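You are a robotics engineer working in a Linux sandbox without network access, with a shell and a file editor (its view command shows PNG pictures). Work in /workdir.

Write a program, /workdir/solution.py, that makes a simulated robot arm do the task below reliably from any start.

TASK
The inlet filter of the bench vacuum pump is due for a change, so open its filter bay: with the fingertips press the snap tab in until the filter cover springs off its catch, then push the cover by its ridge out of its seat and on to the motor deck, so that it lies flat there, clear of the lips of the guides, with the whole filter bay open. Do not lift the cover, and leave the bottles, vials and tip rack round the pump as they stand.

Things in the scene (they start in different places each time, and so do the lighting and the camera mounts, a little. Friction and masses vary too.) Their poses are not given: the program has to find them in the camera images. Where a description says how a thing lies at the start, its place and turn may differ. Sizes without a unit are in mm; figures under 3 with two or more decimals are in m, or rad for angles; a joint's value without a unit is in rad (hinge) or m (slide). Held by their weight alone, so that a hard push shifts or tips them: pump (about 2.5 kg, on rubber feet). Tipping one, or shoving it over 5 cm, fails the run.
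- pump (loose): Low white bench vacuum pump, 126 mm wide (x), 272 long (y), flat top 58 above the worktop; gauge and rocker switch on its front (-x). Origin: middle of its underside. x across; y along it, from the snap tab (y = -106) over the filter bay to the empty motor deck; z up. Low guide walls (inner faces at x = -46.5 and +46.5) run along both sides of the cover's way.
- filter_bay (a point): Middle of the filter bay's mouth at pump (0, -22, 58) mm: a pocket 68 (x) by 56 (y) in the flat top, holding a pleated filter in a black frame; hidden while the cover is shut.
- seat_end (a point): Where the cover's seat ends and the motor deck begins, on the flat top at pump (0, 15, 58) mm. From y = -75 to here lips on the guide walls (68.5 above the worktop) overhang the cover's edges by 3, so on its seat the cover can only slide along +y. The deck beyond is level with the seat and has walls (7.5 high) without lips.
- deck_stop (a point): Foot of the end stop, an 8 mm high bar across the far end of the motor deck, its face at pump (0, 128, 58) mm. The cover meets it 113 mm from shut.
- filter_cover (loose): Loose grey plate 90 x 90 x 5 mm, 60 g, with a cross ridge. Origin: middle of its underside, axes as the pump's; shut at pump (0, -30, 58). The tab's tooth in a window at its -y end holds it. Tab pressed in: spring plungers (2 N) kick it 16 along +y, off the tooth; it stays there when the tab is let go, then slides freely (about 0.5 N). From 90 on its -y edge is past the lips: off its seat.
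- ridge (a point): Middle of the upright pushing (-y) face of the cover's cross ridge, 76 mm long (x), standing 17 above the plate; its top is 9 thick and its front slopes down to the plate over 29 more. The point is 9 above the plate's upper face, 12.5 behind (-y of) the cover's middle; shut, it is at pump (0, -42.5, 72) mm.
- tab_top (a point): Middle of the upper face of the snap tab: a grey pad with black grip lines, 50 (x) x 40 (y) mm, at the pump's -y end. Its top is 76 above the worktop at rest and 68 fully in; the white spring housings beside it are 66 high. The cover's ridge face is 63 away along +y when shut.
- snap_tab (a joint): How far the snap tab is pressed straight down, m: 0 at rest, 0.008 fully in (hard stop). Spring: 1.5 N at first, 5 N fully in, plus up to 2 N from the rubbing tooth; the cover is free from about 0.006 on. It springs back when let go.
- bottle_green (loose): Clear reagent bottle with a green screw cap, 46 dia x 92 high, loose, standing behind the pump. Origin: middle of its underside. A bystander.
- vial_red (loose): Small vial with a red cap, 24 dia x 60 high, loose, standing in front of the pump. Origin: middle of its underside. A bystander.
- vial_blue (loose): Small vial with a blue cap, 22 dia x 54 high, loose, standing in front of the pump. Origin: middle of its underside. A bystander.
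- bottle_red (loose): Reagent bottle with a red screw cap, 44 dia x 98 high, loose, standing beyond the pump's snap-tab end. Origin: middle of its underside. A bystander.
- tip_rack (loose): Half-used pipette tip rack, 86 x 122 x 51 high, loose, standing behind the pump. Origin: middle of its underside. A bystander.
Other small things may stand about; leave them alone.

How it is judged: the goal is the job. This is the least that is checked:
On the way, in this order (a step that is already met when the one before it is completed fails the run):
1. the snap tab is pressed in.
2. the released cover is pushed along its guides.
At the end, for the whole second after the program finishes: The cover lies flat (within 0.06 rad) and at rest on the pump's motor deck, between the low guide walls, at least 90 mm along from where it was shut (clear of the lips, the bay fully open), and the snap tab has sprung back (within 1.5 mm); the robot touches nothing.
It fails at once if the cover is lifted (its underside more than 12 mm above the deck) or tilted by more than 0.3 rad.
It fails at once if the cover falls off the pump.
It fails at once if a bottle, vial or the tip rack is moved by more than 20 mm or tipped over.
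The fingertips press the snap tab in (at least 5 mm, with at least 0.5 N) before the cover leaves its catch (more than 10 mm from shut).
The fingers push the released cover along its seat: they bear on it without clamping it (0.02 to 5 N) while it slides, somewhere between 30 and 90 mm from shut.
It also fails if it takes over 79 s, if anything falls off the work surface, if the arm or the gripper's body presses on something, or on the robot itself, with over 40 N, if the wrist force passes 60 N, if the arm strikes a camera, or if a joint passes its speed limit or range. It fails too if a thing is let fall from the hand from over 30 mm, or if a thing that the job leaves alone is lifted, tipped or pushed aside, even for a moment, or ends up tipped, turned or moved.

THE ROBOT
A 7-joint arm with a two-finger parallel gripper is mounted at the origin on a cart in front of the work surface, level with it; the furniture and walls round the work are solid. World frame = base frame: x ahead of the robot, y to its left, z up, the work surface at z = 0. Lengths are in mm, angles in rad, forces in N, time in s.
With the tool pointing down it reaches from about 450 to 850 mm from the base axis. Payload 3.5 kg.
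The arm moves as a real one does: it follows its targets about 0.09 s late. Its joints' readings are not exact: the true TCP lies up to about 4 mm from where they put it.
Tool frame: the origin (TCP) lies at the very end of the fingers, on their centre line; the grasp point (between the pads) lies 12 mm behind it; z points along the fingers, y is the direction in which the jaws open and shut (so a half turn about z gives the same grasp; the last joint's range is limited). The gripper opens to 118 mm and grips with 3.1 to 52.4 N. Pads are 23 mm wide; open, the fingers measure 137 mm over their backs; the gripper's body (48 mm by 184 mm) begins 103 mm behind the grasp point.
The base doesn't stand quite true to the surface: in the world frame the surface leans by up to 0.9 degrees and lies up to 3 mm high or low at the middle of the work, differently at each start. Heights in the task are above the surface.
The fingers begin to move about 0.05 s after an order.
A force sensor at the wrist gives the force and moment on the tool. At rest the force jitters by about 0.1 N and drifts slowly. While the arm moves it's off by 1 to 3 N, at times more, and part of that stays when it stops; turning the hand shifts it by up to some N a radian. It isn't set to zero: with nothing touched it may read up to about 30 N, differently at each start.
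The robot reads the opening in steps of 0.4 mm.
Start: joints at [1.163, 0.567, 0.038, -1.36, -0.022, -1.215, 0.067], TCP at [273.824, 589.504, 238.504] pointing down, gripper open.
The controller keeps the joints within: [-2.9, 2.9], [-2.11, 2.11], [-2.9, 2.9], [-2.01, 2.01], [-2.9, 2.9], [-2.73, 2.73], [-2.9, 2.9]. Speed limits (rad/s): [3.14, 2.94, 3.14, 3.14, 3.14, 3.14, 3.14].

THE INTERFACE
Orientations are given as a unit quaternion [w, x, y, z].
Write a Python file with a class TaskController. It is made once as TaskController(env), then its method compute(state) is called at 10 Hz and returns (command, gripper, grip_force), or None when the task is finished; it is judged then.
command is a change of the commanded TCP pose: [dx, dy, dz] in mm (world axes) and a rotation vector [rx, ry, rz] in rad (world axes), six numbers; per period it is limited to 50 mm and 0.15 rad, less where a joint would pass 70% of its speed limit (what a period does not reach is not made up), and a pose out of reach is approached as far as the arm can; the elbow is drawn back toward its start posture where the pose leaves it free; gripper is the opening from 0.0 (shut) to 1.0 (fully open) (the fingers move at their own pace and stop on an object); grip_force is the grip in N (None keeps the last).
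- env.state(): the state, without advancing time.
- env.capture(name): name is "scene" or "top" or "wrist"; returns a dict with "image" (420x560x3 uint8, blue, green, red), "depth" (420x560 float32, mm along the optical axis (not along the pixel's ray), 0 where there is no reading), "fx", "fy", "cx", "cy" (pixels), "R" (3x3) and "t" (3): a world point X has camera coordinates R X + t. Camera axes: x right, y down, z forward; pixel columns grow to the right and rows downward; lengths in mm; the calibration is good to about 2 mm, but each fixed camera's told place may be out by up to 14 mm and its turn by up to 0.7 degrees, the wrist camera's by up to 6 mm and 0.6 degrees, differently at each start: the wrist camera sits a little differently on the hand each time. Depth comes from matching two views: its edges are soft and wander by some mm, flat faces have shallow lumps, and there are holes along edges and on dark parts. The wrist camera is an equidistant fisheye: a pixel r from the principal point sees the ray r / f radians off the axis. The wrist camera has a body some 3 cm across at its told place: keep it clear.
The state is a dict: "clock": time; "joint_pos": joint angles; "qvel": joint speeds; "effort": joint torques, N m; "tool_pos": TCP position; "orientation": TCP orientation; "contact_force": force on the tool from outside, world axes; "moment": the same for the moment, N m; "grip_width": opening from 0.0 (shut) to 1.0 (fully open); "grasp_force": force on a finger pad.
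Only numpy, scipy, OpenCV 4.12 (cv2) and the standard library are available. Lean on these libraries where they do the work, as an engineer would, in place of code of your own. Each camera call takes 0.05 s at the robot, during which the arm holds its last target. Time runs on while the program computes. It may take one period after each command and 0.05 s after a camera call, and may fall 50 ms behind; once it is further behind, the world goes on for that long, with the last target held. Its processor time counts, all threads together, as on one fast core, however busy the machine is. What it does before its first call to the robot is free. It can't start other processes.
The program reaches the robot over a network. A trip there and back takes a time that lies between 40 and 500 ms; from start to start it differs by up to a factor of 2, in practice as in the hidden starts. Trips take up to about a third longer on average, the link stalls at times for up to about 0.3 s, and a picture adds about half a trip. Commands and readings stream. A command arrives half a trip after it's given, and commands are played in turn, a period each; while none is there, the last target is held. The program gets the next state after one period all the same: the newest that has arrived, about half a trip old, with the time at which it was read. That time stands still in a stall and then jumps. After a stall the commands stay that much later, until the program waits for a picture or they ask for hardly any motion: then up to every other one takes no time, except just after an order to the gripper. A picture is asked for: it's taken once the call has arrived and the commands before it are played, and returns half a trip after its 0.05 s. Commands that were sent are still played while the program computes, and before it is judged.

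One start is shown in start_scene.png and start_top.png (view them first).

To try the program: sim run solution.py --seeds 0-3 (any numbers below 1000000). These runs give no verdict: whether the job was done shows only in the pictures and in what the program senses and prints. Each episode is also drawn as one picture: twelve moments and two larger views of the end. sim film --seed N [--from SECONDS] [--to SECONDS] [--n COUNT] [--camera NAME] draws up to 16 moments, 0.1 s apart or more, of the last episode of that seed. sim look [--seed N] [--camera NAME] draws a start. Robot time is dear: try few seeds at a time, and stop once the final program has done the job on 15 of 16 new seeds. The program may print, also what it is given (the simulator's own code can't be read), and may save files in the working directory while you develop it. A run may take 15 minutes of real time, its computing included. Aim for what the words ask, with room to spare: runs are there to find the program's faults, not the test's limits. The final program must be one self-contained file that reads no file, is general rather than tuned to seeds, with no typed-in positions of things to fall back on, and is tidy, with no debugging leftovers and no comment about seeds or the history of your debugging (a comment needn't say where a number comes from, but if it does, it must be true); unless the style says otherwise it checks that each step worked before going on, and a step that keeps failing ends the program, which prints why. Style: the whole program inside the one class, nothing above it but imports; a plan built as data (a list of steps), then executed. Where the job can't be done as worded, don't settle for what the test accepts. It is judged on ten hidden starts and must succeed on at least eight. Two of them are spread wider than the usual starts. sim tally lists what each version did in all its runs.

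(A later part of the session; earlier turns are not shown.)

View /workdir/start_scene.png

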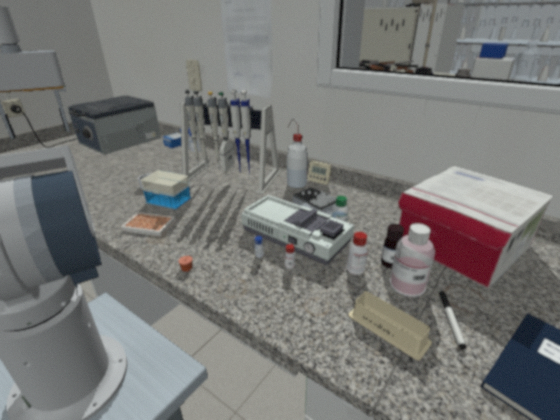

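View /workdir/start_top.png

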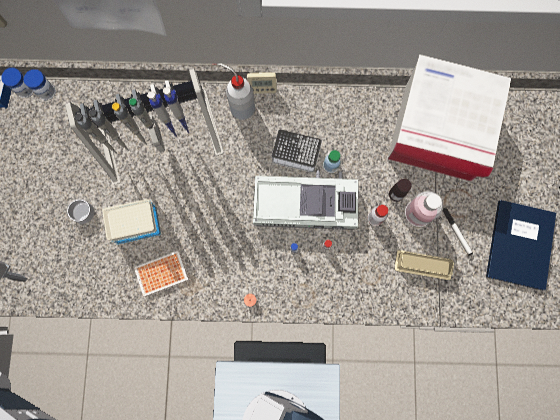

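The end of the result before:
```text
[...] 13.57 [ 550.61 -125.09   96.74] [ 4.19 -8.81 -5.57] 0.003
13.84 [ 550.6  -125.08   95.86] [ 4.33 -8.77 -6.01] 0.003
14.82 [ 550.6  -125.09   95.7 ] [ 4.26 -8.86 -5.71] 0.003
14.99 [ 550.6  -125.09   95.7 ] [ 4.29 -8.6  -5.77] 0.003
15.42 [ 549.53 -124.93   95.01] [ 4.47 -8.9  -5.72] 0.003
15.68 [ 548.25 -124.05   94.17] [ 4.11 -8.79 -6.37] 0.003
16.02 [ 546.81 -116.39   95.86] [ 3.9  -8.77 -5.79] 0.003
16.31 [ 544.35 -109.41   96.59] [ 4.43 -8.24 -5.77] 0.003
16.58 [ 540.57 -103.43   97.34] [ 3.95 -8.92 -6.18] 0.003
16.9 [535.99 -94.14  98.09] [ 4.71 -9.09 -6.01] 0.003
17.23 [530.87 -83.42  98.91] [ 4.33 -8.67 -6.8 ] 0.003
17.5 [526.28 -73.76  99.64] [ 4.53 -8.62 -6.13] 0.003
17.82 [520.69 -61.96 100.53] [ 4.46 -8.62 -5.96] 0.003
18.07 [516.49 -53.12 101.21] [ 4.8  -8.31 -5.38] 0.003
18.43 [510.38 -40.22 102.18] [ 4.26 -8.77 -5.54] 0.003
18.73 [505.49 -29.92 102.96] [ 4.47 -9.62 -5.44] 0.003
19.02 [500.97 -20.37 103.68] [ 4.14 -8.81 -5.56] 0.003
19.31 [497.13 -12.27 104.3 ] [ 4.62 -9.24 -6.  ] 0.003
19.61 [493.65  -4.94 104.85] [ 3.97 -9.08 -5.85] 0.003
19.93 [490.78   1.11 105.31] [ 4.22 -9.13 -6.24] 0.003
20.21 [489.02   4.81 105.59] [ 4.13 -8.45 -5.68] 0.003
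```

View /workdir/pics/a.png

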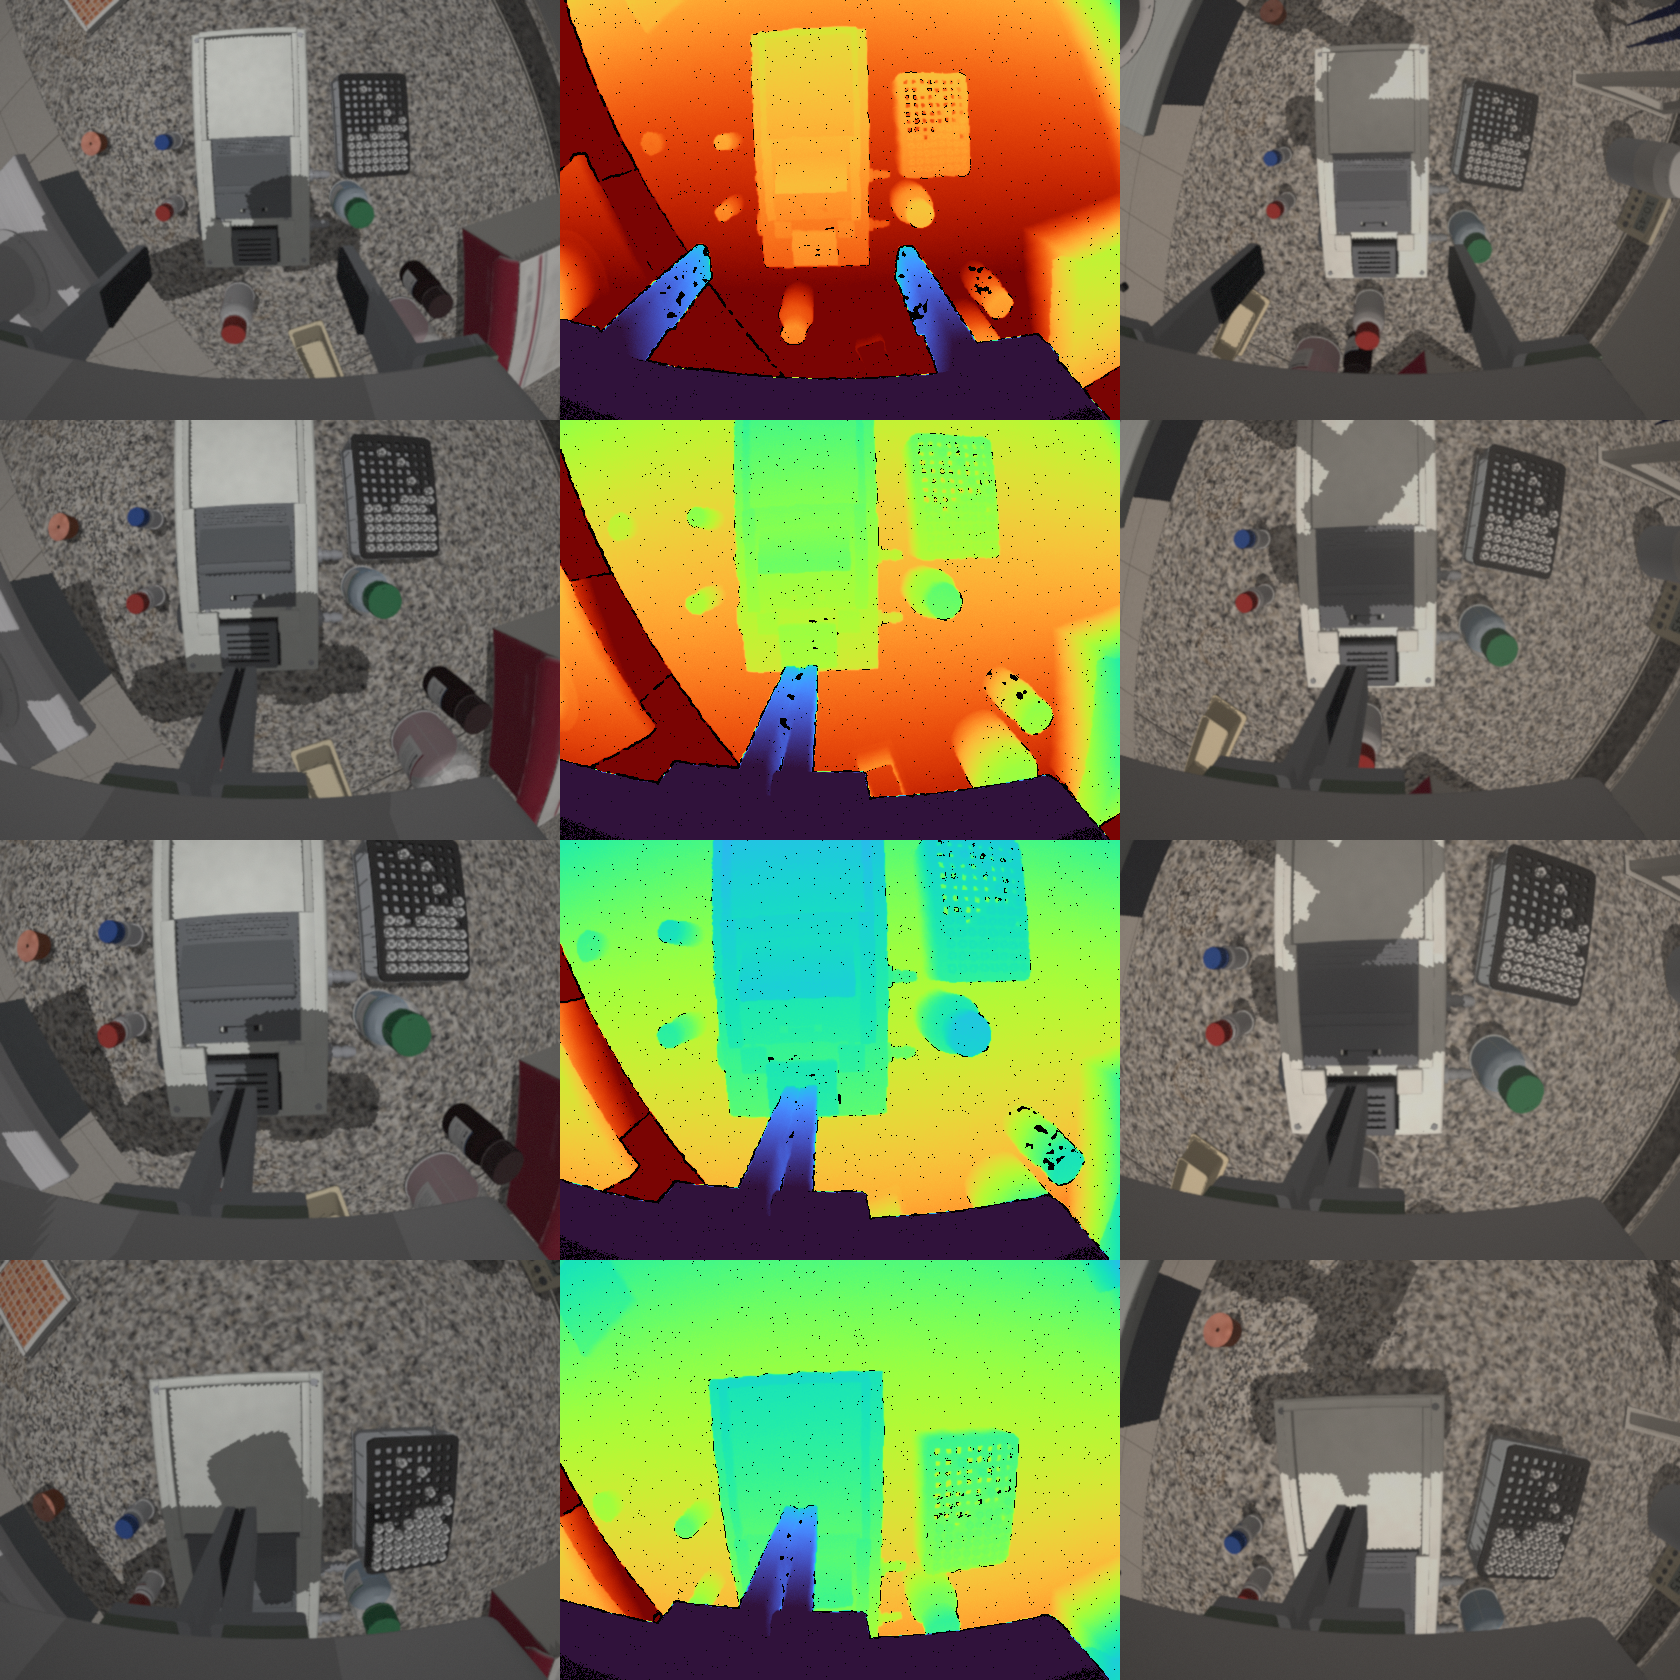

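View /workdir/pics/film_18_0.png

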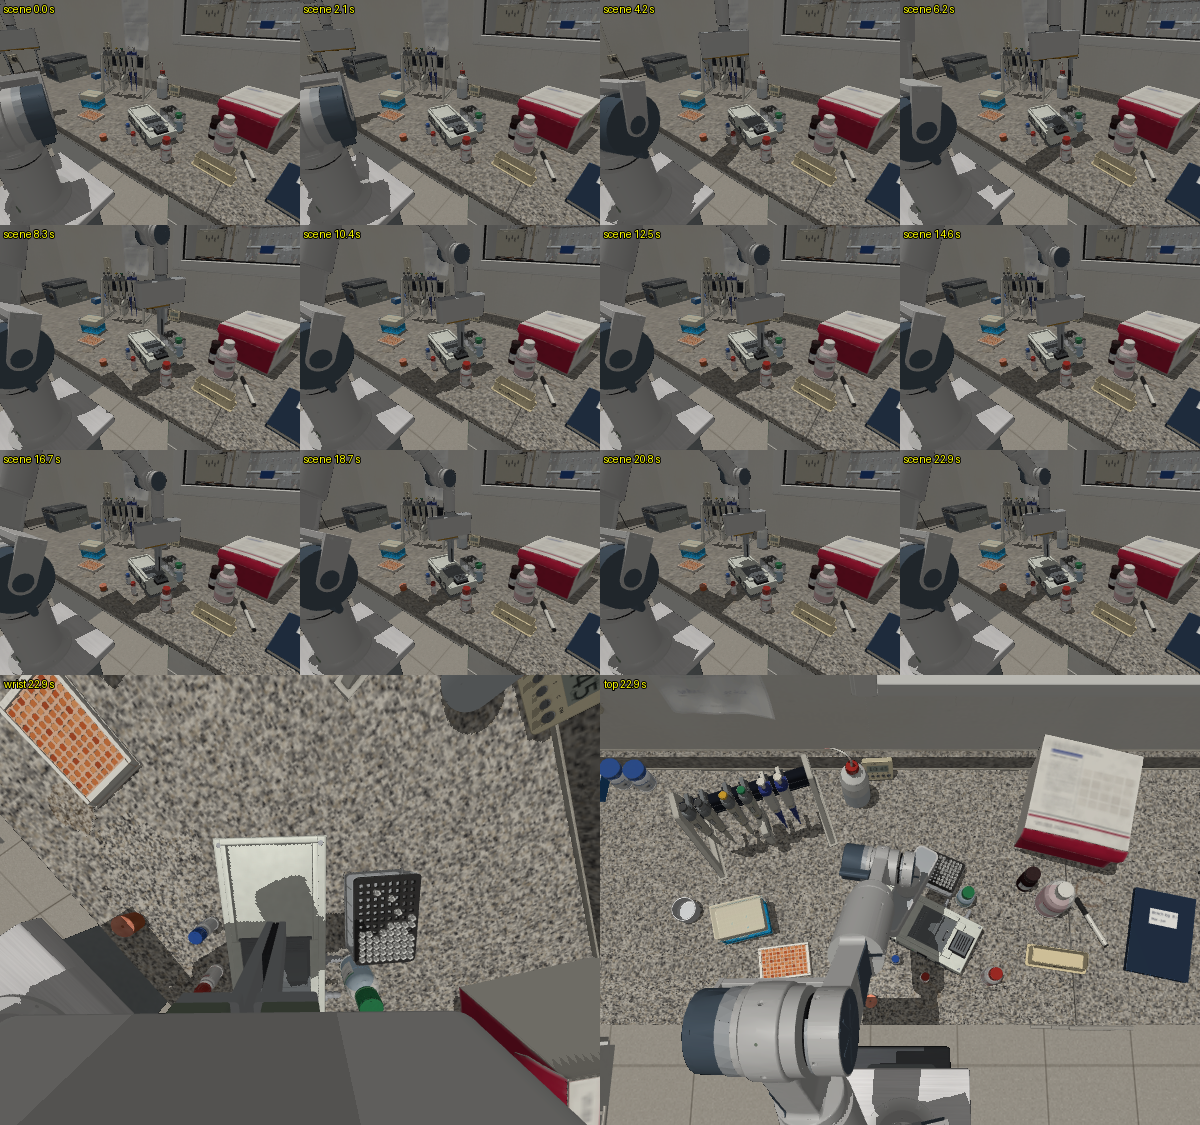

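```bash
cd /workdir; python3 -c "import matplotlib; print(matplotlib.__version__)"; cat > dev/v5.py <<'E'
import pickle,glob,cv2,numpy as np
from scipy.spatial.transform import Rotation as Rot
from scipy.optimize import least_squares
np.set_printoptions(suppress=True,precision=2,linewidth=170)
ds=[pickle.load(open(f,'rb')) for f in sorted(glob.glob('data/q_*.pkl'))]
def cloud(c):
    v,u=np.mgrid[:420,:560]; a=(u-c['cx'])/c['fx']; b=(v-c['cy'])/c['fy']; r=np.hypot(a,b); k=np.tan(r)/r
    P=np.stack([a*k,b*k,np.ones_like(a)],-1)*c['depth'][...,None]
    return ((P-c['t'])@c['R'])[c['depth']>0]
rows=[]
for d in ds:
    ctr,ax,_=d['pose']; row=[]
    for k in 'ac':
        W=cloud(d[k]); x=(W[:,:2]-ctr)@[ax[1],-ax[0]]; y=(W[:,:2]-ctr)@ax
        im=np.zeros((900,480),np.uint8)
        for xi,yi,z in zip(x,y,W[:,2]):
            if abs(xi)<80 and abs(yi)<150 and 40<z<95: cv2.circle(im,(int(xi*3+240),int(450-yi*3)),2,int(np.clip((z-50)*6.5,1,255)),-1)
        row.append(cv2.applyColorMap(im,cv2.COLORMAP_TURBO))
        m=(abs(x)<15)&(W[:,2]<100)
        print(k,[(yy,round(float(np.median(W[m&(abs(y-yy)<1),2])),1)) for yy in range(-140,140,4) if (m&(abs(y-yy)<1)).any()])
    rows+=row
cv2.imwrite('pics/a.png',np.hstack(rows))
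rows=[]
for d in ds:
  for k in 'ac':
    st=d[k+'_st']; T=Rot.from_quat(st['orientation'],scalar_first=True).inv().apply(cloud(d[k])-st['tool_pos'])
    T=T[(T[:,2]<15)&(T[:,2]>-70)&(abs(T[:,0])<40)&(abs(T[:,1])<90)]
    im=np.zeros((400,1200,3),np.uint8)
    for p in T:
        cv2.circle(im,(int(p[0]*4+200),int(p[2]*4+320)),1,(255,255,255)); cv2.circle(im,(int(p[1]*4+800),int(p[2]*4+320)),1,(255,255,255))
    cv2.line(im,(0,320),(1200,320),(0,0,255));cv2.line(im,(200,0),(200,400),(0,0,255));cv2.line(im,(800,0),(800,400),(0,0,255))
    rows.append(im)
cv2.imwrite('pics/b.png',np.vstack(rows))
L=[s for d in ds for s in d['log'][::4]]
import itertools
def fk(q,p,sg):
    R=Rot.identity(); x=np.zeros(3)
    for i,(ax,s,qi) in enumerate(zip('zyzyzyz',sg,q)):
        R=R*Rot.from_euler(ax,s*qi); x=x+R.apply(p[3*i:3*i+3])
    return x,R
for sg in itertools.product([1],[1],[1,-1],[-1],[1,-1],[-1],[1,-1]):
    e=[(fk(s['joint_pos'],np.zeros(21),sg)[1].inv()*Rot.from_quat(s['orientation'],scalar_first=True)).as_rotvec() for s in L]
    print(sg,np.abs(e).std(0).max().round(4))
    if np.abs(e).std(0).max()<.01:
        def mk(p):
            P=np.zeros(21);P[[2,5,11,20,1,4,10,16,3,9,15]]=p; return P
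        r=least_squares(lambda p:np.r_[np.concatenate([fk(s['joint_pos'],mk(p),sg)[0]-s['tool_pos'] for s in L]),1e-3*(p-[340,400,400,300,0,0,0,0,0,0,0])],[340,400,400,300,0,0,0,0,0,0,0]);print(r.x,np.abs(r.fun).max())
E
python3 dev/v5.py
```

View /workdir/pics/a.png

View /workdir/pics/b.png

```text
a [(-140, 65.3), (-136, 73.2), (-132, 79.8), (-128, 81.4), (-124, 82.1), (-120, 82.1), (-116, 81.5), (-112, 82.0), (-108, 81.6), (-104, 81.8), (-100, 82.1), (-96, 81.6), (-92, 64.7), (-88, 63.8), (-84, 64.4), (-80, 69.0), (-76, 68.9), (-72, 68.8), (-68, 68.8), (-64, 69.2), (-60, 69.0), (-56, 68.8), (-52, 72.1), (-48, 85.1), (-44, 86.3), (-40, 85.8), (-36, 83.6), (-32, 81.0), (-28, 79.3), (-24, 76.6), (-20, 74.6), (-16, 72.1), (-12, 69.8), (-8, 69.3), (-4, 69.7), (0, 69.4), (4, 69.9), (8, 68.1), (12, 64.5), (16, 64.4), (20, 64.4), (24, 64.5), (28, 64.2), (32, 64.6), (36, 64.4), (40, 64.5), (44, 64.7), (48, 64.5), (52, 65.0), (56, 64.7), (60, 64.6), (64, 64.9), (68, 64.6), (72, 64.5), (76, 64.7), (80, 64.7), (84, 64.5), (88, 64.6), (92, 64.8), (96, 64.7), (100, 65.1), (104, 64.9), (108, 65.0), (112, 64.8), (116, 64.9), (120, 69.3), (124, 72.3), (128, 67.0), (132, 53.9), (136, 45.4)]
c [(-140, 81.3), (-132, 79.4), (-128, 80.2), (-124, 81.1), (-120, 80.5), (-116, 80.7), (-112, 81.1), (-108, 80.9), (-104, 80.7), (-100, 80.7), (-96, 80.6), (-92, 63.4), (-88, 62.9), (-84, 62.8), (-80, 67.5), (-76, 67.9), (-72, 67.9), (-68, 67.9), (-64, 67.9), (-60, 67.8), (-56, 67.9), (-52, 68.1), (-48, 84.3), (-44, 85.1), (-40, 84.7), (-36, 83.0), (-32, 80.6), (-28, 78.3), (-24, 76.0), (-20, 73.7), (-16, 71.3), (-12, 68.9), (-8, 68.5), (-4, 68.4), (0, 68.6), (4, 68.9), (8, 67.9), (12, 63.4), (16, 63.4), (20, 63.4), (24, 63.5), (28, 63.5), (32, 63.7), (36, 63.5), (40, 63.4), (44, 63.5), (48, 63.5), (52, 63.7), (56, 63.6), (60, 63.9), (64, 63.7)]
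a [(-140, 77.6), (-136, 77.4), (-132, 77.7), (-128, 77.8), (-124, 77.5), (-120, 77.4), (-116, 77.4), (-112, 70.4), (-108, 60.0), (-104, 59.6), (-100, 63.3), (-96, 64.5), (-92, 64.3), (-88, 64.2), (-84, 64.8), (-80, 64.9), (-76, 64.8), (-72, 65.4), (-68, 77.4), (-64, 81.5), (-60, 81.8), (-56, 80.3), (-52, 77.9), (-48, 75.4), (-44, 72.8), (-40, 70.7), (-36, 68.1), (-32, 66.1), (-28, 64.5), (-24, 64.9), (-20, 65.3), (-16, 65.0), (-12, 64.4), (-8, 60.1), (-4, 60.0), (0, 59.7), (4, 59.7), (8, 59.9), (12, 59.6), (16, 59.6), (20, 60.0), (24, 59.7), (28, 59.9), (32, 60.0), (36, 59.8), (40, 59.7), (44, 59.8), (48, 59.5), (52, 59.8), (56, 59.8), (60, 60.0), (64, 59.8), (68, 59.5), (72, 59.9), (76, 59.8), (80, 59.9), (84, 59.8), (88, 59.7), (92, 60.1), (96, 60.1), (100, 60.2), (104, 67.4), (108, 66.7), (112, 54.4), (116, 42.1), (120, 31.0), (124, 12.6), (128, 3.0), (132, 1.7), (136, 1.8)]
c [(-140, 76.8), (-136, 76.9), (-132, 77.4), (-128, 76.8), (-124, 76.9), (-120, 77.1), (-116, 77.1), (-112, 63.2), (-108, 59.1), (-104, 58.9), (-100, 63.0), (-96, 64.0), (-92, 63.8), (-88, 63.1), (-84, 64.0), (-80, 63.9), (-76, 64.2), (-72, 64.2), (-68, 76.9), (-64, 81.0), (-60, 81.1), (-56, 80.0), (-52, 77.5), (-48, 75.2), (-44, 72.8), (-40, 70.5), (-36, 68.2), (-32, 65.9), (-28, 64.1), (-24, 64.6), (-20, 64.5), (-16, 64.5), (-12, 64.2), (-8, 59.5), (-4, 59.0), (0, 59.2), (4, 59.2), (8, 59.2), (12, 59.2), (16, 59.4), (20, 59.3), (24, 59.2), (28, 59.2), (32, 59.3), (36, 59.2), (40, 59.4), (44, 59.5), (48, 59.4), (52, 59.4), (56, 59.5), (60, 59.4), (64, 59.7), (68, 59.6)]
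(1, 1, 1, -1, 1, -1, 1) 0.0
[283.05 514.35 394.55 339.77  41.34  41.34 -69.15 -45.9   -0.    -0.    -0.  ] 0.11435016835662737
(1, 1, 1, -1, 1, -1, -1) 0.8901
(1, 1, 1, -1, -1, -1, 1) 0.1532
(1, 1, 1, -1, -1, -1, -1) 0.8075
(1, 1, -1, -1, 1, -1, 1) 0.2119
(1, 1, -1, -1, 1, -1, -1) 0.7819
(1, 1, -1, -1, -1, -1, 1) 0.3143
(1, 1, -1, -1, -1, -1, -1) 0.7421
Traceback (most recent call last):
  File "<string>", line 1, in <module>
    import matplotlib; print(matplotlib.__version__)
    ^^^^^^^^^^^^^^^^^
ModuleNotFoundError: No module named 'matplotlib'
```

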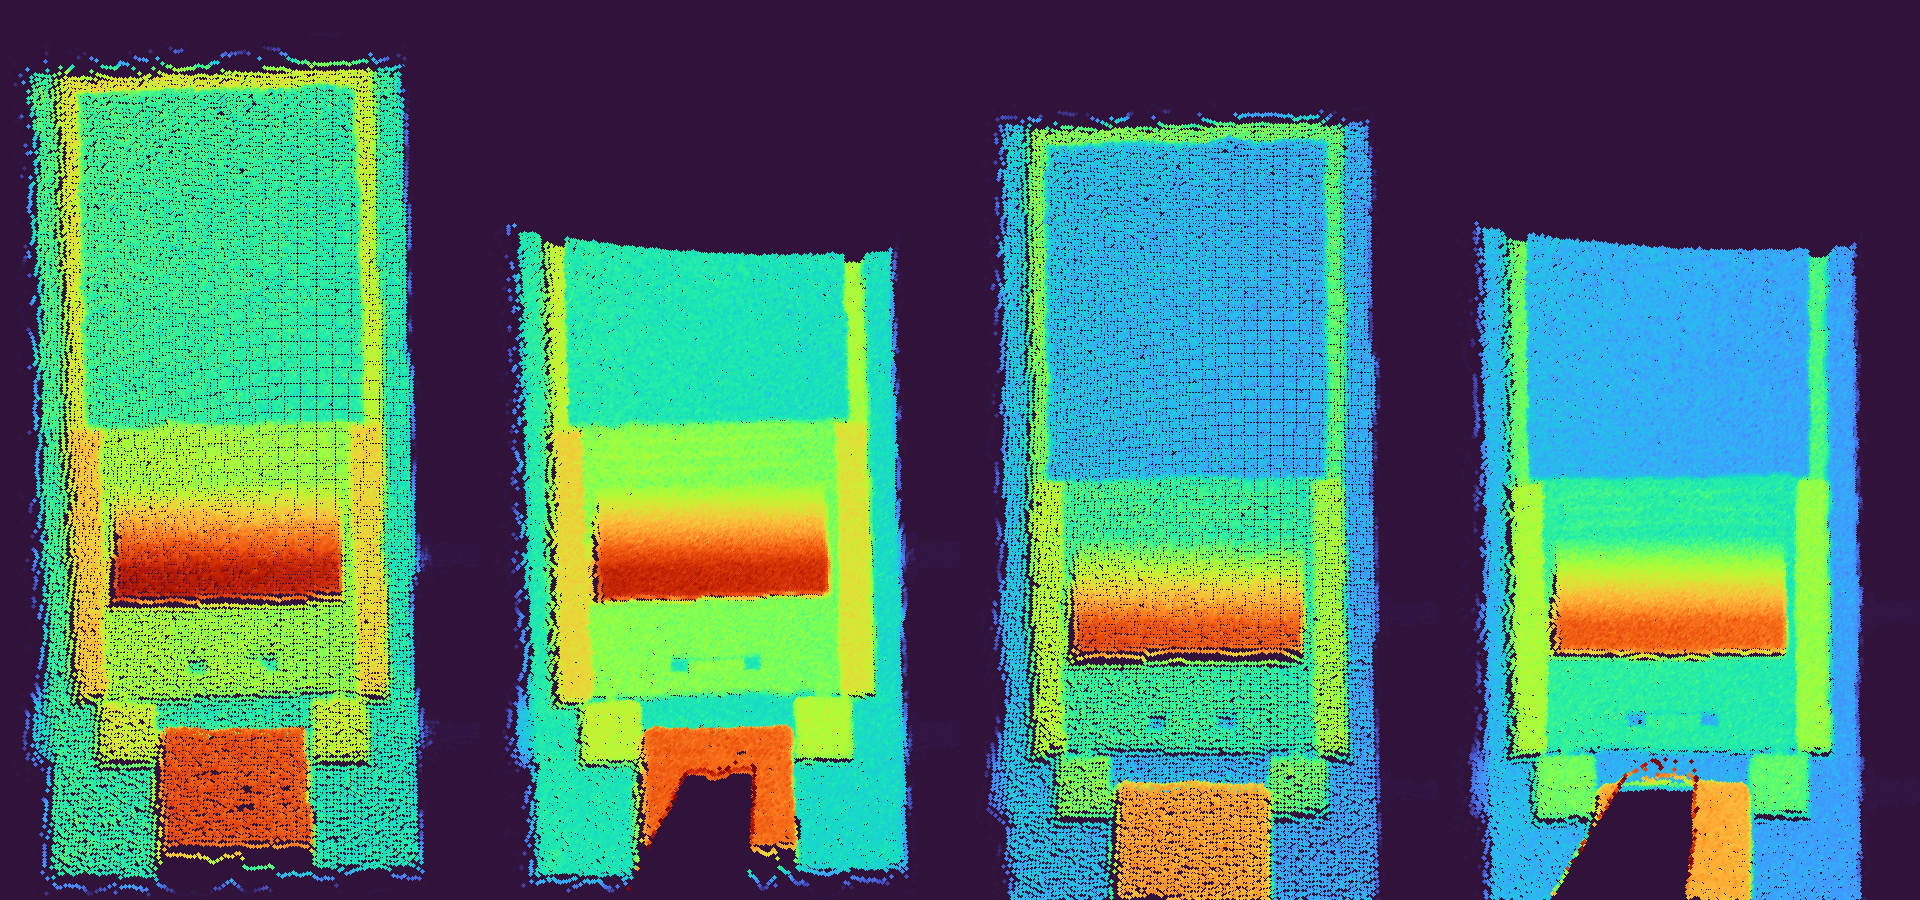

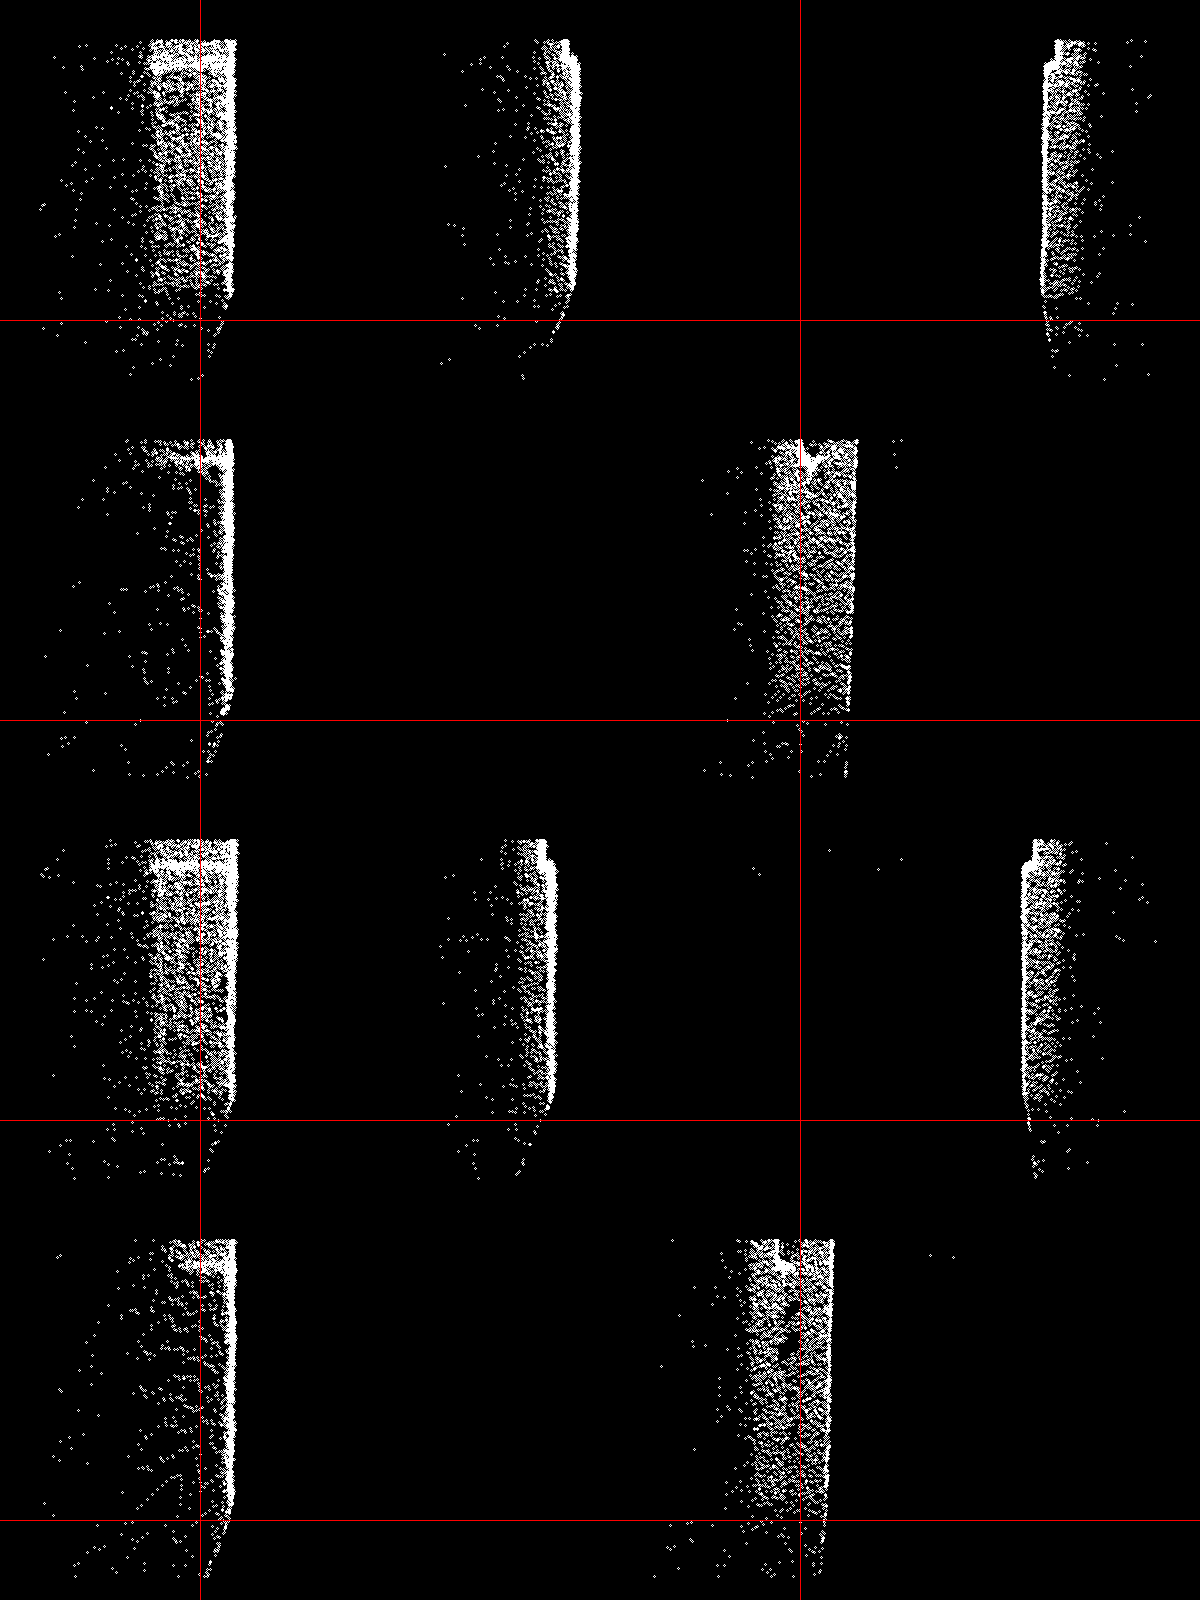

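```bash
cd /workdir; cat > solution.py <<'E'
import cv2
import numpy as np
from scipy import ndimage, optimize, stats
from scipy.spatial.transform import Rotation


class TaskController:
    """Opens the pump's filter bay: presses the snap tab, then slides the cover on to the deck.

    The pump and its cover are found by fitting their relief to depth pictures. Both contacts
    are made with the shut fingertips, in moves that are measured before the next is sent, so
    nothing depends on a quick answer over the network.

    Units are mm, rad, N and s. Places are in the pump's frame unless they are called world.
    The plan's steps are generators: they yield one command a period, and raise StepFailed
    when their check does not hold.
    """

    class StepFailed(Exception):
        """A step did not work; the message says why."""

    # The pump.
    HALF_WIDTH, HALF_LENGTH, DECK_Z = 63.0, 136.0, 58.0
    TAB_Y, TAB_Z, TAB_RELEASE_DEPTH = -106.0, 76.0, 6.5
    RIDGE_Y, RIDGE_HALF_LENGTH, RIDGE_Z = -42.5, 38.0, 80.0
    COVER_HALF_WIDTH, COVER_Y, PLATE_Z = 45.0, (-75.0, 15.0), 63.0
    BLOCKS = (  # range of |x|, range of y, height
        ((0.0, 25.0), (-126.0, -86.0), 76.0),  # snap tab
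        ((26.0, 45.0), (-96.0, -76.0), 66.0),  # spring housings
        ((43.5, 53.0), (-75.0, 15.0), 68.5),  # guide walls with lips
        ((46.5, 53.0), (15.0, 134.0), 65.5),  # deck walls
        ((0.0, 53.0), (128.0, 134.0), 66.0),  # end stop
    )

    # The cover's travel from shut. It is off its seat at 90 and meets the end stop at 113.
    SPRUNG_TRAVEL, FIRST_PUSH_TRAVEL, GOAL_TRAVEL, OPEN_TRAVEL = 13.0, 85.0, 104.0, 99.0

    # The hand.
    FINGER_HALF_WIDTH, WRIST_LENGTH, MIN_WRIST_RADIUS = 11.5, 340.0, 480.0
    LOOKOUT = (0.0, -50.0, 245.0)
    HOVER_Z, PUSH_Z, RIDGE_CLEARANCE = 94.0, 71.0, 14.0
    PERIOD, FAST, NEAR, SLOW, TURN_RATE = 0.1, 300.0, 70.0, 25.0, 0.7
    TOUCH_FORCE, PRESS_LIMIT, PUSH_LIMIT, GRIP_FORCE = 1.0, 14.0, 7.0, 10.0
    DEADLINE = 72.0

    # Seeing.
    WORK_CENTRE, WORK_RADIUS, CELL = (560.0, 0.0), 480.0, 4.0
    MAX_OUTLINE_MISFIT, MAX_RELIEF_MISFIT = 18.0, 1.5

    def __init__(self, env):
        self.env = env
        self.plan = [
            {"name": "find the pump", "action": self._find_pump, "tries": 3},
            {"name": "measure the pump", "action": self._measure_pump, "tries": 3},
            {"name": "press the snap tab", "action": self._press_tab, "tries": 2},
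            {"name": "push the cover", "action": self._push_cover, "tries": 2},
            {"name": "inspect the result", "action": self._inspect, "tries": 2},
        ]
        self.state = None
        self.target_pos = self.target_rot = None  # the commanded TCP pose, world
        self.pump_pos = self.pump_rot = None  # the pump's pose, world
        self.opening = 1.0
        self.travel = 0.0
        self.height_offset = 0.0  # TCP height as read, less the true one; learnt on the tab
        self.commands = self._execute()

    def compute(self, state):
        self.state = state
        command = next(self.commands, None)
        return None if command is None else (command, self.opening, self.GRIP_FORCE)

    def _execute(self):
        """Runs the plan. A step that keeps failing ends the program with the hand raised."""
        self._adopt_measured_pose()
        for step in self.plan:
            for attempt in range(1, step["tries"] + 1):
                try:
                    yield from step["action"]()
                    break
                except self.StepFailed as reason:
                    print(f"Could not {step['name']} (try {attempt}): {reason}")
                    yield from self._rise_clear()
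                    if attempt == step["tries"] or self.state["clock"] > self.DEADLINE:
                        print(f"Giving up: {reason}")
                        return
        print(f"The filter bay is open: the cover lies {self.travel:.0f} mm from shut.")

    # ------------------------------------------------------------------ steps

    def _find_pump(self):
        """Rough pose from the overhead camera."""
        yield from self._hold(1)
        cloud = self._capture_cloud("top")
        self._match_outline(cloud, self.WORK_CENTRE, self.WORK_RADIUS, np.radians(np.arange(0, 360, 4)))

    def _measure_pump(self):
        """Exact pose from the wrist camera, which shares the hand's own errors."""
        yield from self._go(self.LOOKOUT, self.FAST, self._hand_rotation())
        cloud = yield from self._look()
        yaw = self.pump_rot.as_euler("zyx")[0]
        self._match_outline(cloud, self.pump_pos[:2], 220.0, yaw + np.radians(np.arange(-8, 9)))
        self.travel = self._cover_travel(cloud)
        self._fit_relief(cloud)

    def _press_tab(self):
        """Presses down a little at a time until the cover is seen to have sprung."""
        self.opening = 0.0
        yield from self._go((0, self.TAB_Y, self.HOVER_Z + 40), self.FAST, self._hand_rotation())
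        yield from self._go((0, self.TAB_Y, self.HOVER_Z - 6), self.NEAR)
        if self.state["grip_width"] > 0.05:
            raise self.StepFailed("the fingers did not shut")
        rest_force = yield from self._rest_force()
        height = self.TAB_Z + 1.0
        while height > self.TAB_Z - 18.0:
            yield from self._glide(self._to_world((0, self.TAB_Y, height)), self.SLOW)
            self.travel = self._cover_travel((yield from self._look()))
            force = (self.state["contact_force"] - rest_force)[2]
            if self.travel >= self.SPRUNG_TRAVEL:
                break
            if force > self.PRESS_LIMIT:
                raise self.StepFailed(f"the cover is still caught with {force:.0f} N on the tab")
            height -= 3.0 if force < self.TOUCH_FORCE else 1.2
        else:
            raise self.StepFailed("the fingertips did not meet the tab")
        self.height_offset = self._tool_place()[2] - (self.TAB_Z - self.TAB_RELEASE_DEPTH)
        yield from self._go((0, self.TAB_Y, self.HOVER_Z + self.height_offset), self.NEAR)

    def _push_cover(self):
        """Drops in behind the ridge, pushes most of the way, then pushes what is seen to remain."""
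        hover_z, push_z = self.HOVER_Z + self.height_offset, self.PUSH_Z + self.height_offset
        self.travel = self._cover_travel((yield from self._look()))
        if self.travel < self.SPRUNG_TRAVEL:
            raise self.StepFailed(f"the cover is back on its catch, {self.travel:.0f} mm from shut")
        y = self.RIDGE_Y + self.travel - self.FINGER_HALF_WIDTH - self.RIDGE_CLEARANCE
        yield from self._go((0, y, hover_z), self.NEAR)
        rest_force = yield from self._rest_force()
        yield from self._go((0, y, push_z), self.SLOW, rest_force=rest_force)
        stroke = self.RIDGE_CLEARANCE + max(self.FIRST_PUSH_TRAVEL - self.travel, 0.0)
        for _ in range(4):
            y += stroke
            yield from self._go((0, y, push_z), self.SLOW, rest_force=rest_force)
            self.travel = self._cover_travel((yield from self._look()))
            if self.travel >= self.OPEN_TRAVEL:
                break
            lag = y + self.FINGER_HALF_WIDTH - (self.RIDGE_Y + self.travel)
            if lag > self.RIDGE_CLEARANCE:
                raise self.StepFailed("the cover did not move with the fingers")
            stroke = self.GOAL_TRAVEL - self.travel
        else:
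            raise self.StepFailed(f"the cover stops {self.travel:.0f} mm from shut")
        yield from self._rise_clear()

    def _inspect(self):
        """Checks from above that the cover lies flat on the deck and that the tab is up."""
        self.opening = 1.0
        yield from self._go(self.LOOKOUT, self.FAST)
        cloud = yield from self._look()
        self.travel = self._cover_travel(cloud)
        self._fit_relief(cloud)
        self.travel = self._cover_travel(cloud)
        if self.travel < self.OPEN_TRAVEL - 4.0:
            raise self.StepFailed(f"the cover lies only {self.travel:.0f} mm from shut")
        points = self._to_pump(cloud)
        patches = [("snap tab", 0.0, self.TAB_Y, self.TAB_Z)]
        patches += [("cover", x, y + self.travel, self.PLATE_Z) for x in (-30, 30) for y in (-62, 5)]
        for name, x, y, height in patches:
            seen = points[(np.abs(points[:, :2] - (x, y)) < 6.0).all(axis=1), 2]
            if len(seen) == 0 or abs(np.median(seen) - height) > 1.5:
                raise self.StepFailed(f"the {name} is not seen at its resting height")

    # ----------------------------------------------------------------- motion

    def _hand_rotation(self):
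        """Fingers down and camera toward the deck; leaning outward if the pump is near the base."""
        way = [self._to_world((0, y, self.PUSH_Z))[:2] for y in np.linspace(self.TAB_Y, 60.0, 5)]
        nearest = min(way, key=np.linalg.norm)
        radius = np.linalg.norm(nearest)
        lean = max(self.MIN_WRIST_RADIUS - radius, 0.0) / self.WRIST_LENGTH
        lean_axis = np.array([-nearest[1], nearest[0], 0.0]) / radius
        upright = Rotation.from_matrix([[0, 1, 0], [1, 0, 0], [0, 0, -1]])
        return Rotation.from_rotvec(lean * lean_axis) * self.pump_rot * upright

    def _hold(self, periods):
        for _ in range(periods):
            yield np.zeros(6)

    def _glide(self, world_pos, speed, rotation=None, rest_force=None):
        """Sends an eased straight move. Given a rest force, it stops on meeting resistance."""
        shift = world_pos - self.target_pos
        turn = np.zeros(3) if rotation is None else (rotation * self.target_rot.inv()).as_rotvec()
        duration = 1.5 * max(np.linalg.norm(shift) / speed, np.linalg.norm(turn) / self.TURN_RATE)
        phase = np.linspace(0.0, 1.0, max(int(np.ceil(duration / self.PERIOD)), 2) + 1)
        for share in np.diff(phase**2 * (3 - 2 * phase)):
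            self._check_resistance(rest_force)
            self.target_pos = self.target_pos + share * shift
            self.target_rot = Rotation.from_rotvec(share * turn) * self.target_rot
            yield share * np.concatenate([shift, turn])

    def _go(self, place, speed, rotation=None, rest_force=None):
        """Moves to a place and waits until the arm is read to be there."""
        if self.state["clock"] > self.DEADLINE:
            raise self.StepFailed("time has run out")
        yield from self._glide(self._to_world(place), speed, rotation, rest_force)
        for _ in range(30):
            self._check_resistance(rest_force)
            miss = np.linalg.norm(self.state["tool_pos"] - self.target_pos)
            if miss < 3.0:
                return
            yield from self._hold(1)
        self._adopt_measured_pose()
        raise self.StepFailed(f"the arm stopped {miss:.0f} mm from its target")

    def _rise_clear(self):
        """If the fingers are low, draws them back from the ridge and lifts them over the pump."""
        if self.pump_pos is None:
            return
        x, y, z = self._to_pump(self.target_pos)
        hover_z = self.HOVER_Z + self.height_offset
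        if z < hover_z:
            if y > self.COVER_Y[0] + self.RIDGE_CLEARANCE:
                y = min(y, self._tool_place()[1]) - 6.0
                yield from self._glide(self._to_world((x, y, z)), self.SLOW)
            yield from self._glide(self._to_world((x, y, hover_z + 20.0)), self.NEAR)

    def _rest_force(self):
        """The force sensor's reading with the arm still and touching nothing."""
        yield from self._hold(3)
        readings = []
        for _ in range(4):
            yield from self._hold(1)
            readings.append(self.state["contact_force"])
        return np.median(readings, axis=0)

    def _check_resistance(self, rest_force):
        if rest_force is not None:
            force = np.linalg.norm(self.state["contact_force"] - rest_force)
            if force > self.PUSH_LIMIT:
                raise self.StepFailed(f"the fingers met {force:.0f} N of resistance")

    def _adopt_measured_pose(self):
        self.target_pos = np.array(self.state["tool_pos"], dtype=float)
        self.target_rot = Rotation.from_quat(np.roll(self.state["orientation"], -1))

    def _tool_place(self):
        return self._to_pump(self.state["tool_pos"])

    def _to_world(self, place):
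        return self.pump_rot.apply(place) + self.pump_pos

    def _to_pump(self, world_points):
        return (world_points - self.pump_pos) @ self.pump_rot.as_matrix()

    # ----------------------------------------------------------------- seeing

    def _look(self):
        """Lets the arm come to rest, then returns what the wrist camera sees."""
        yield from self._hold(4)
        return self._capture_cloud("wrist")

    def _capture_cloud(self, camera):
        """World points of a depth picture. Brings the state up to date as well."""
        shot = self.env.capture(camera)
        self.state = self.env.state()
        rows, cols = np.nonzero(shot["depth"] > 0)
        rays = np.column_stack([(cols - shot["cx"]) / shot["fx"], (rows - shot["cy"]) / shot["fy"]])
        if camera == "wrist":
            angle = np.maximum(np.linalg.norm(rays, axis=1, keepdims=True), 1e-9)
            rays *= np.tan(angle) / angle
        points = np.column_stack([rays, np.ones(len(rays))]) * shot["depth"][rows, cols, None]
        return (points - shot["t"]) @ np.asarray(shot["R"])

    def _cover_profile(self, y):
        """Height along the middle of the shut cover, with the deck before and behind it."""
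        knots = self.RIDGE_Y + np.array([-0.1, 0.0, 9.0, 38.0])
        top = np.interp(y, knots, [self.PLATE_Z, self.RIDGE_Z, self.RIDGE_Z, self.PLATE_Z])
        return np.where((y > self.COVER_Y[0]) & (y < self.COVER_Y[1]), top, self.DECK_Z)

    def _relief(self, xs, ys):
        """Heights of the pump's top on a grid (rows y, columns x), the cover at its present travel."""
        x, y = np.meshgrid(np.abs(xs), ys)
        cover = self._cover_profile(y - self.travel)
        height = np.where(x < self.RIDGE_HALF_LENGTH, cover, np.minimum(cover, self.PLATE_Z))
        height[x > self.COVER_HALF_WIDTH] = self.DECK_Z
        for (x0, x1), (y0, y1), top in self.BLOCKS:
            height[(x >= x0) & (x < x1) & (y >= y0) & (y < y1)] = top
        return height

    def _match_outline(self, cloud, centre, radius, yaws):
        """Sets the pump's pose to the best match of its relief with a height map about centre."""
        points = cloud - (*centre, 0.0)
        points = points[(np.abs(points[:, :2]) < radius).all(axis=1) & (np.abs(points[:, 2] - 45) < 80)]
        bench = points[points[:, 2] < 25.0][::25]
        if len(bench) < 100:
            raise self.StepFailed("the worktop is not in view")
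        plane = optimize.least_squares(
            lambda p: bench[:, :2] @ p[:2] + p[2] - bench[:, 2], [0.0, 0.0, np.median(bench[:, 2])],
            loss="cauchy", f_scale=2.0, x_scale=[0.01, 0.01, 1.0]).x
        heights = points[:, 2] - points[:, :2] @ plane[:2] - plane[2]
        edges = np.arange(-radius, radius + 1.0, self.CELL)
        height_map = stats.binned_statistic_2d(points[:, 1], points[:, 0], heights, bins=[edges, edges])[0]
        height_map = np.nan_to_num(height_map).astype(np.float32)

        xs, ys = self.CELL * np.arange(-18.5, 19), self.CELL * np.arange(-36.5, 37)
        template = self._relief(xs, ys).astype(np.float32)
        template[np.abs(ys) > self.HALF_LENGTH] = 0.0
        template[:, np.abs(xs) > self.HALF_WIDTH] = 0.0
        middle = (len(height_map) - 1) / 2
        matches = []
        for yaw in yaws:
            warp = cv2.getRotationMatrix2D((middle, middle), np.degrees(yaw), 1.0)
            turned = cv2.warpAffine(height_map, warp, height_map.shape)
            cost, _, corner, _ = cv2.minMaxLoc(cv2.matchTemplate(turned, template, cv2.TM_SQDIFF))
            matches.append((cost, yaw, corner))
        cost, yaw, corner = min(matches)
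        self.outline_misfit = misfit = np.sqrt(cost / template.size)
        if misfit > self.MAX_OUTLINE_MISFIT:
            raise self.StepFailed(f"nothing in view has the pump's shape (misfit {misfit:.0f} mm)")

        heading = Rotation.from_euler("z", yaw)
        offset = heading.apply([*(self.CELL * (np.array(corner) - middle) - (xs[0], ys[0])), 0.0])[:2]
        self.pump_pos = np.array([*(centre + offset), offset @ plane[:2] + plane[2]])
        self.pump_rot = Rotation.from_rotvec([plane[1], -plane[0], 0.0]) * heading

    def _fit_relief(self, cloud):
        """Refines all six degrees of the pump's pose on the walls, tab and cover."""
        xs, ys = np.arange(-70.5, 71), np.arange(-145.5, 146)
        relief = self._relief(xs, ys)
        for blur in (4.0, 1.5):
            model = ndimage.gaussian_filter(relief, blur)
            points = self._to_pump(cloud)
            points = points[(np.abs(points - (0, 0, 69)) < (58, 133, 19)).all(axis=1)][::4]
            if len(points) < 1000:
                raise self.StepFailed("too little of the pump is in view")

            def residuals(pose):
                x, y, z = (Rotation.from_rotvec(pose[3:]).apply(points) + pose[:3]).T
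                return z - ndimage.map_coordinates(model, [y - ys[0], x - xs[0]], order=1, mode="nearest")

            fit = optimize.least_squares(residuals, np.zeros(6), loss="soft_l1",
                                         x_scale=[1, 1, 1, 0.01, 0.01, 0.01], max_nfev=15, ftol=1e-4)
            self.pump_rot = self.pump_rot * Rotation.from_rotvec(fit.x[3:]).inv()
            self.pump_pos = self.pump_pos - self.pump_rot.apply(fit.x[:3])
        self.relief_misfit = misfit = np.median(np.abs(fit.fun))
        if misfit > self.MAX_RELIEF_MISFIT:
            raise self.StepFailed(f"the pump's top does not fit its description (misfit {misfit:.1f} mm)")

    def _cover_travel(self, cloud):
        """How far the cover is from shut, by sliding its profile along the one that is seen."""
        points = self._to_pump(cloud)
        points = points[(np.abs(points - (0, 25, 69)) < (30, 100, 19)).all(axis=1)]
        if len(points) < 1000:
            raise self.StepFailed("the cover's way is not in view")
        seen, edges, _ = stats.binned_statistic(points[:, 1], points[:, 2], "median", np.arange(-75, 126))
        valid = np.isfinite(seen)
        ys, seen = edges[:-1][valid] + 0.5, np.maximum(seen[valid], self.DECK_Z - 2.0)
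        travels = np.arange(-6.0, 120.0, 0.5)
        errors = seen - self._cover_profile(ys - travels[:, None])
        errors -= np.median(errors, axis=1, keepdims=True)
        misfits = np.minimum(np.abs(errors), 6.0).mean(axis=1)
        self.cover_misfit = misfits.min()
        if misfits.min() > self.MAX_RELIEF_MISFIT:
            raise self.StepFailed("the cover is not recognised")
        return travels[np.argmin(misfits)]
E
cat > dev/off.py <<'E'
import sys,pickle,glob,time,numpy as np
sys.path.insert(0,'.')
from solution import TaskController as T
np.set_printoptions(suppress=True,precision=1)
class Env:
    def capture(s,n): return s.shot
    def state(s): return {}
e=Env()
def top(d):
    c=T(e); e.shot=d['top']; t=time.process_time(); list(c._find_pump()); print(c.pump_pos,np.degrees(c.pump_rot.as_euler('zyx')),round(c.outline_misfit,1),round(time.process_time()-t,2)); return c
for f in sorted(glob.glob('data/p_*.pkl')): top(pickle.load(open(f,'rb')))
for f in sorted(glob.glob('data/q_*.pkl')):
    d=pickle.load(open(f,'rb')); c=top(d); e.shot=d['a']; t=time.process_time(); cl=c._capture_cloud('wrist')
    c._match_outline(cl,c.pump_pos[:2],220.,c.pump_rot.as_euler('zyx')[0]+np.radians(np.arange(-8,9)))
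    print(' w',c.pump_pos,np.degrees(c.pump_rot.as_euler('zyx')),c.outline_misfit, c._cover_travel(cl),c.cover_misfit)
    c._fit_relief(cl);print(' f',c.pump_pos,np.degrees(c.pump_rot.as_euler('zyx')),c.relief_misfit,time.process_time()-t)
    for k in 'abcde':
        e.shot=d[k]; t=time.process_time()
        try: print(k,c._cover_travel(c._capture_cloud('wrist')),c.cover_misfit,time.process_time()-t)
        except Exception as x: print(k,x)
E
python3 dev/off.py
```

```text
[ 507.4 -107.9    2.3] [ 4.  -0.7 -0.2] 11.8 0.43
[501.1 -35.  -10.5] [24.   0.8  0.5] 11.3 0.39
[494.4 -46.7  10.3] [-28.    0.3   0.5] 10.3 0.36
[484.4 -32.    5.2] [-24.   -0.4   0.8] 10.8 0.36
[549.  -73.9 -10.4] [-24.    0.8  -0.1] 11.0 0.37
[466.   77.2  -7.6] [-12.    0.1   0.7] 10.6 0.38
[459.2  30.3   8.6] [-8.   0.5 -0.2] 10.7 0.37
[464.4  14.9   2. ] [-16.   -0.9   0.8] 10.7 0.38
[535.7  -8.2  -2.4] [-20.    0.7   0.9] 10.8 0.38
[575.1 -13.2   6.1] [12.   0.4 -0.1] 11.5 0.37
[497.9 -67.1  -0.7] [24.   0.5 -0.4] 10.9 0.37
[563.4 -78.8  -6.5] [-28.    0.   -0.3] 11.8 0.38
[513.2  46.8  -0. ] [20.  -0.4 -0.4] 11.0 0.38
[557.3 -54.3   1. ] [-20.   -0.8  -0.1] 12.0 0.38
[461.8 107.2   8.6] [-16.   -0.    0.4] 10.7 0.38
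[460.5 -17.   -2.7] [-24.    0.2   0.9] 11.5 0.4
[494.4 -46.7  10.3] [-28.    0.3   0.5] 10.3 0.36
 w [490.9 -44.8   6.4] [-28.    0.6   0.6] 11.314337132641349 -2.5 0.3018402457218149
 f [488.3 -47.3   6.5] [-27.5   0.6   0.6] 0.6221467195888337 0.412269545
a 1.0 0.2841946004637764 0.12758176900000073
b 0.5 0.22373328473278714 0.12863852600000136
c 1.0 0.2133923859744925 0.1268101349999995
d 1.0 0.23826792339317757 0.11327962399999869
e 2.0 0.4295662818545419 0.11274263299999987
[501.1 -35.  -10.5] [24.   0.8  0.5] 11.3 0.4
 w [509.9 -52.9   1.4] [26.   0.8 -0.2] 11.714509367862137 -1.5 0.2866870183823105
 f [511.6 -54.7   1.8] [25.9  0.8 -0.3] 0.6406628486031991 0.41428204800000046
a 0.5 0.3150836354129634 0.09782674000000036
b 1.0 0.24659049809911898 0.11027903899999991
c 1.0 0.2605495006057867 0.09566192800000017
d 1.0 0.2653354923393743 0.09607739800000026
e 1.5 0.1352552883339357 0.08140592500000032
```

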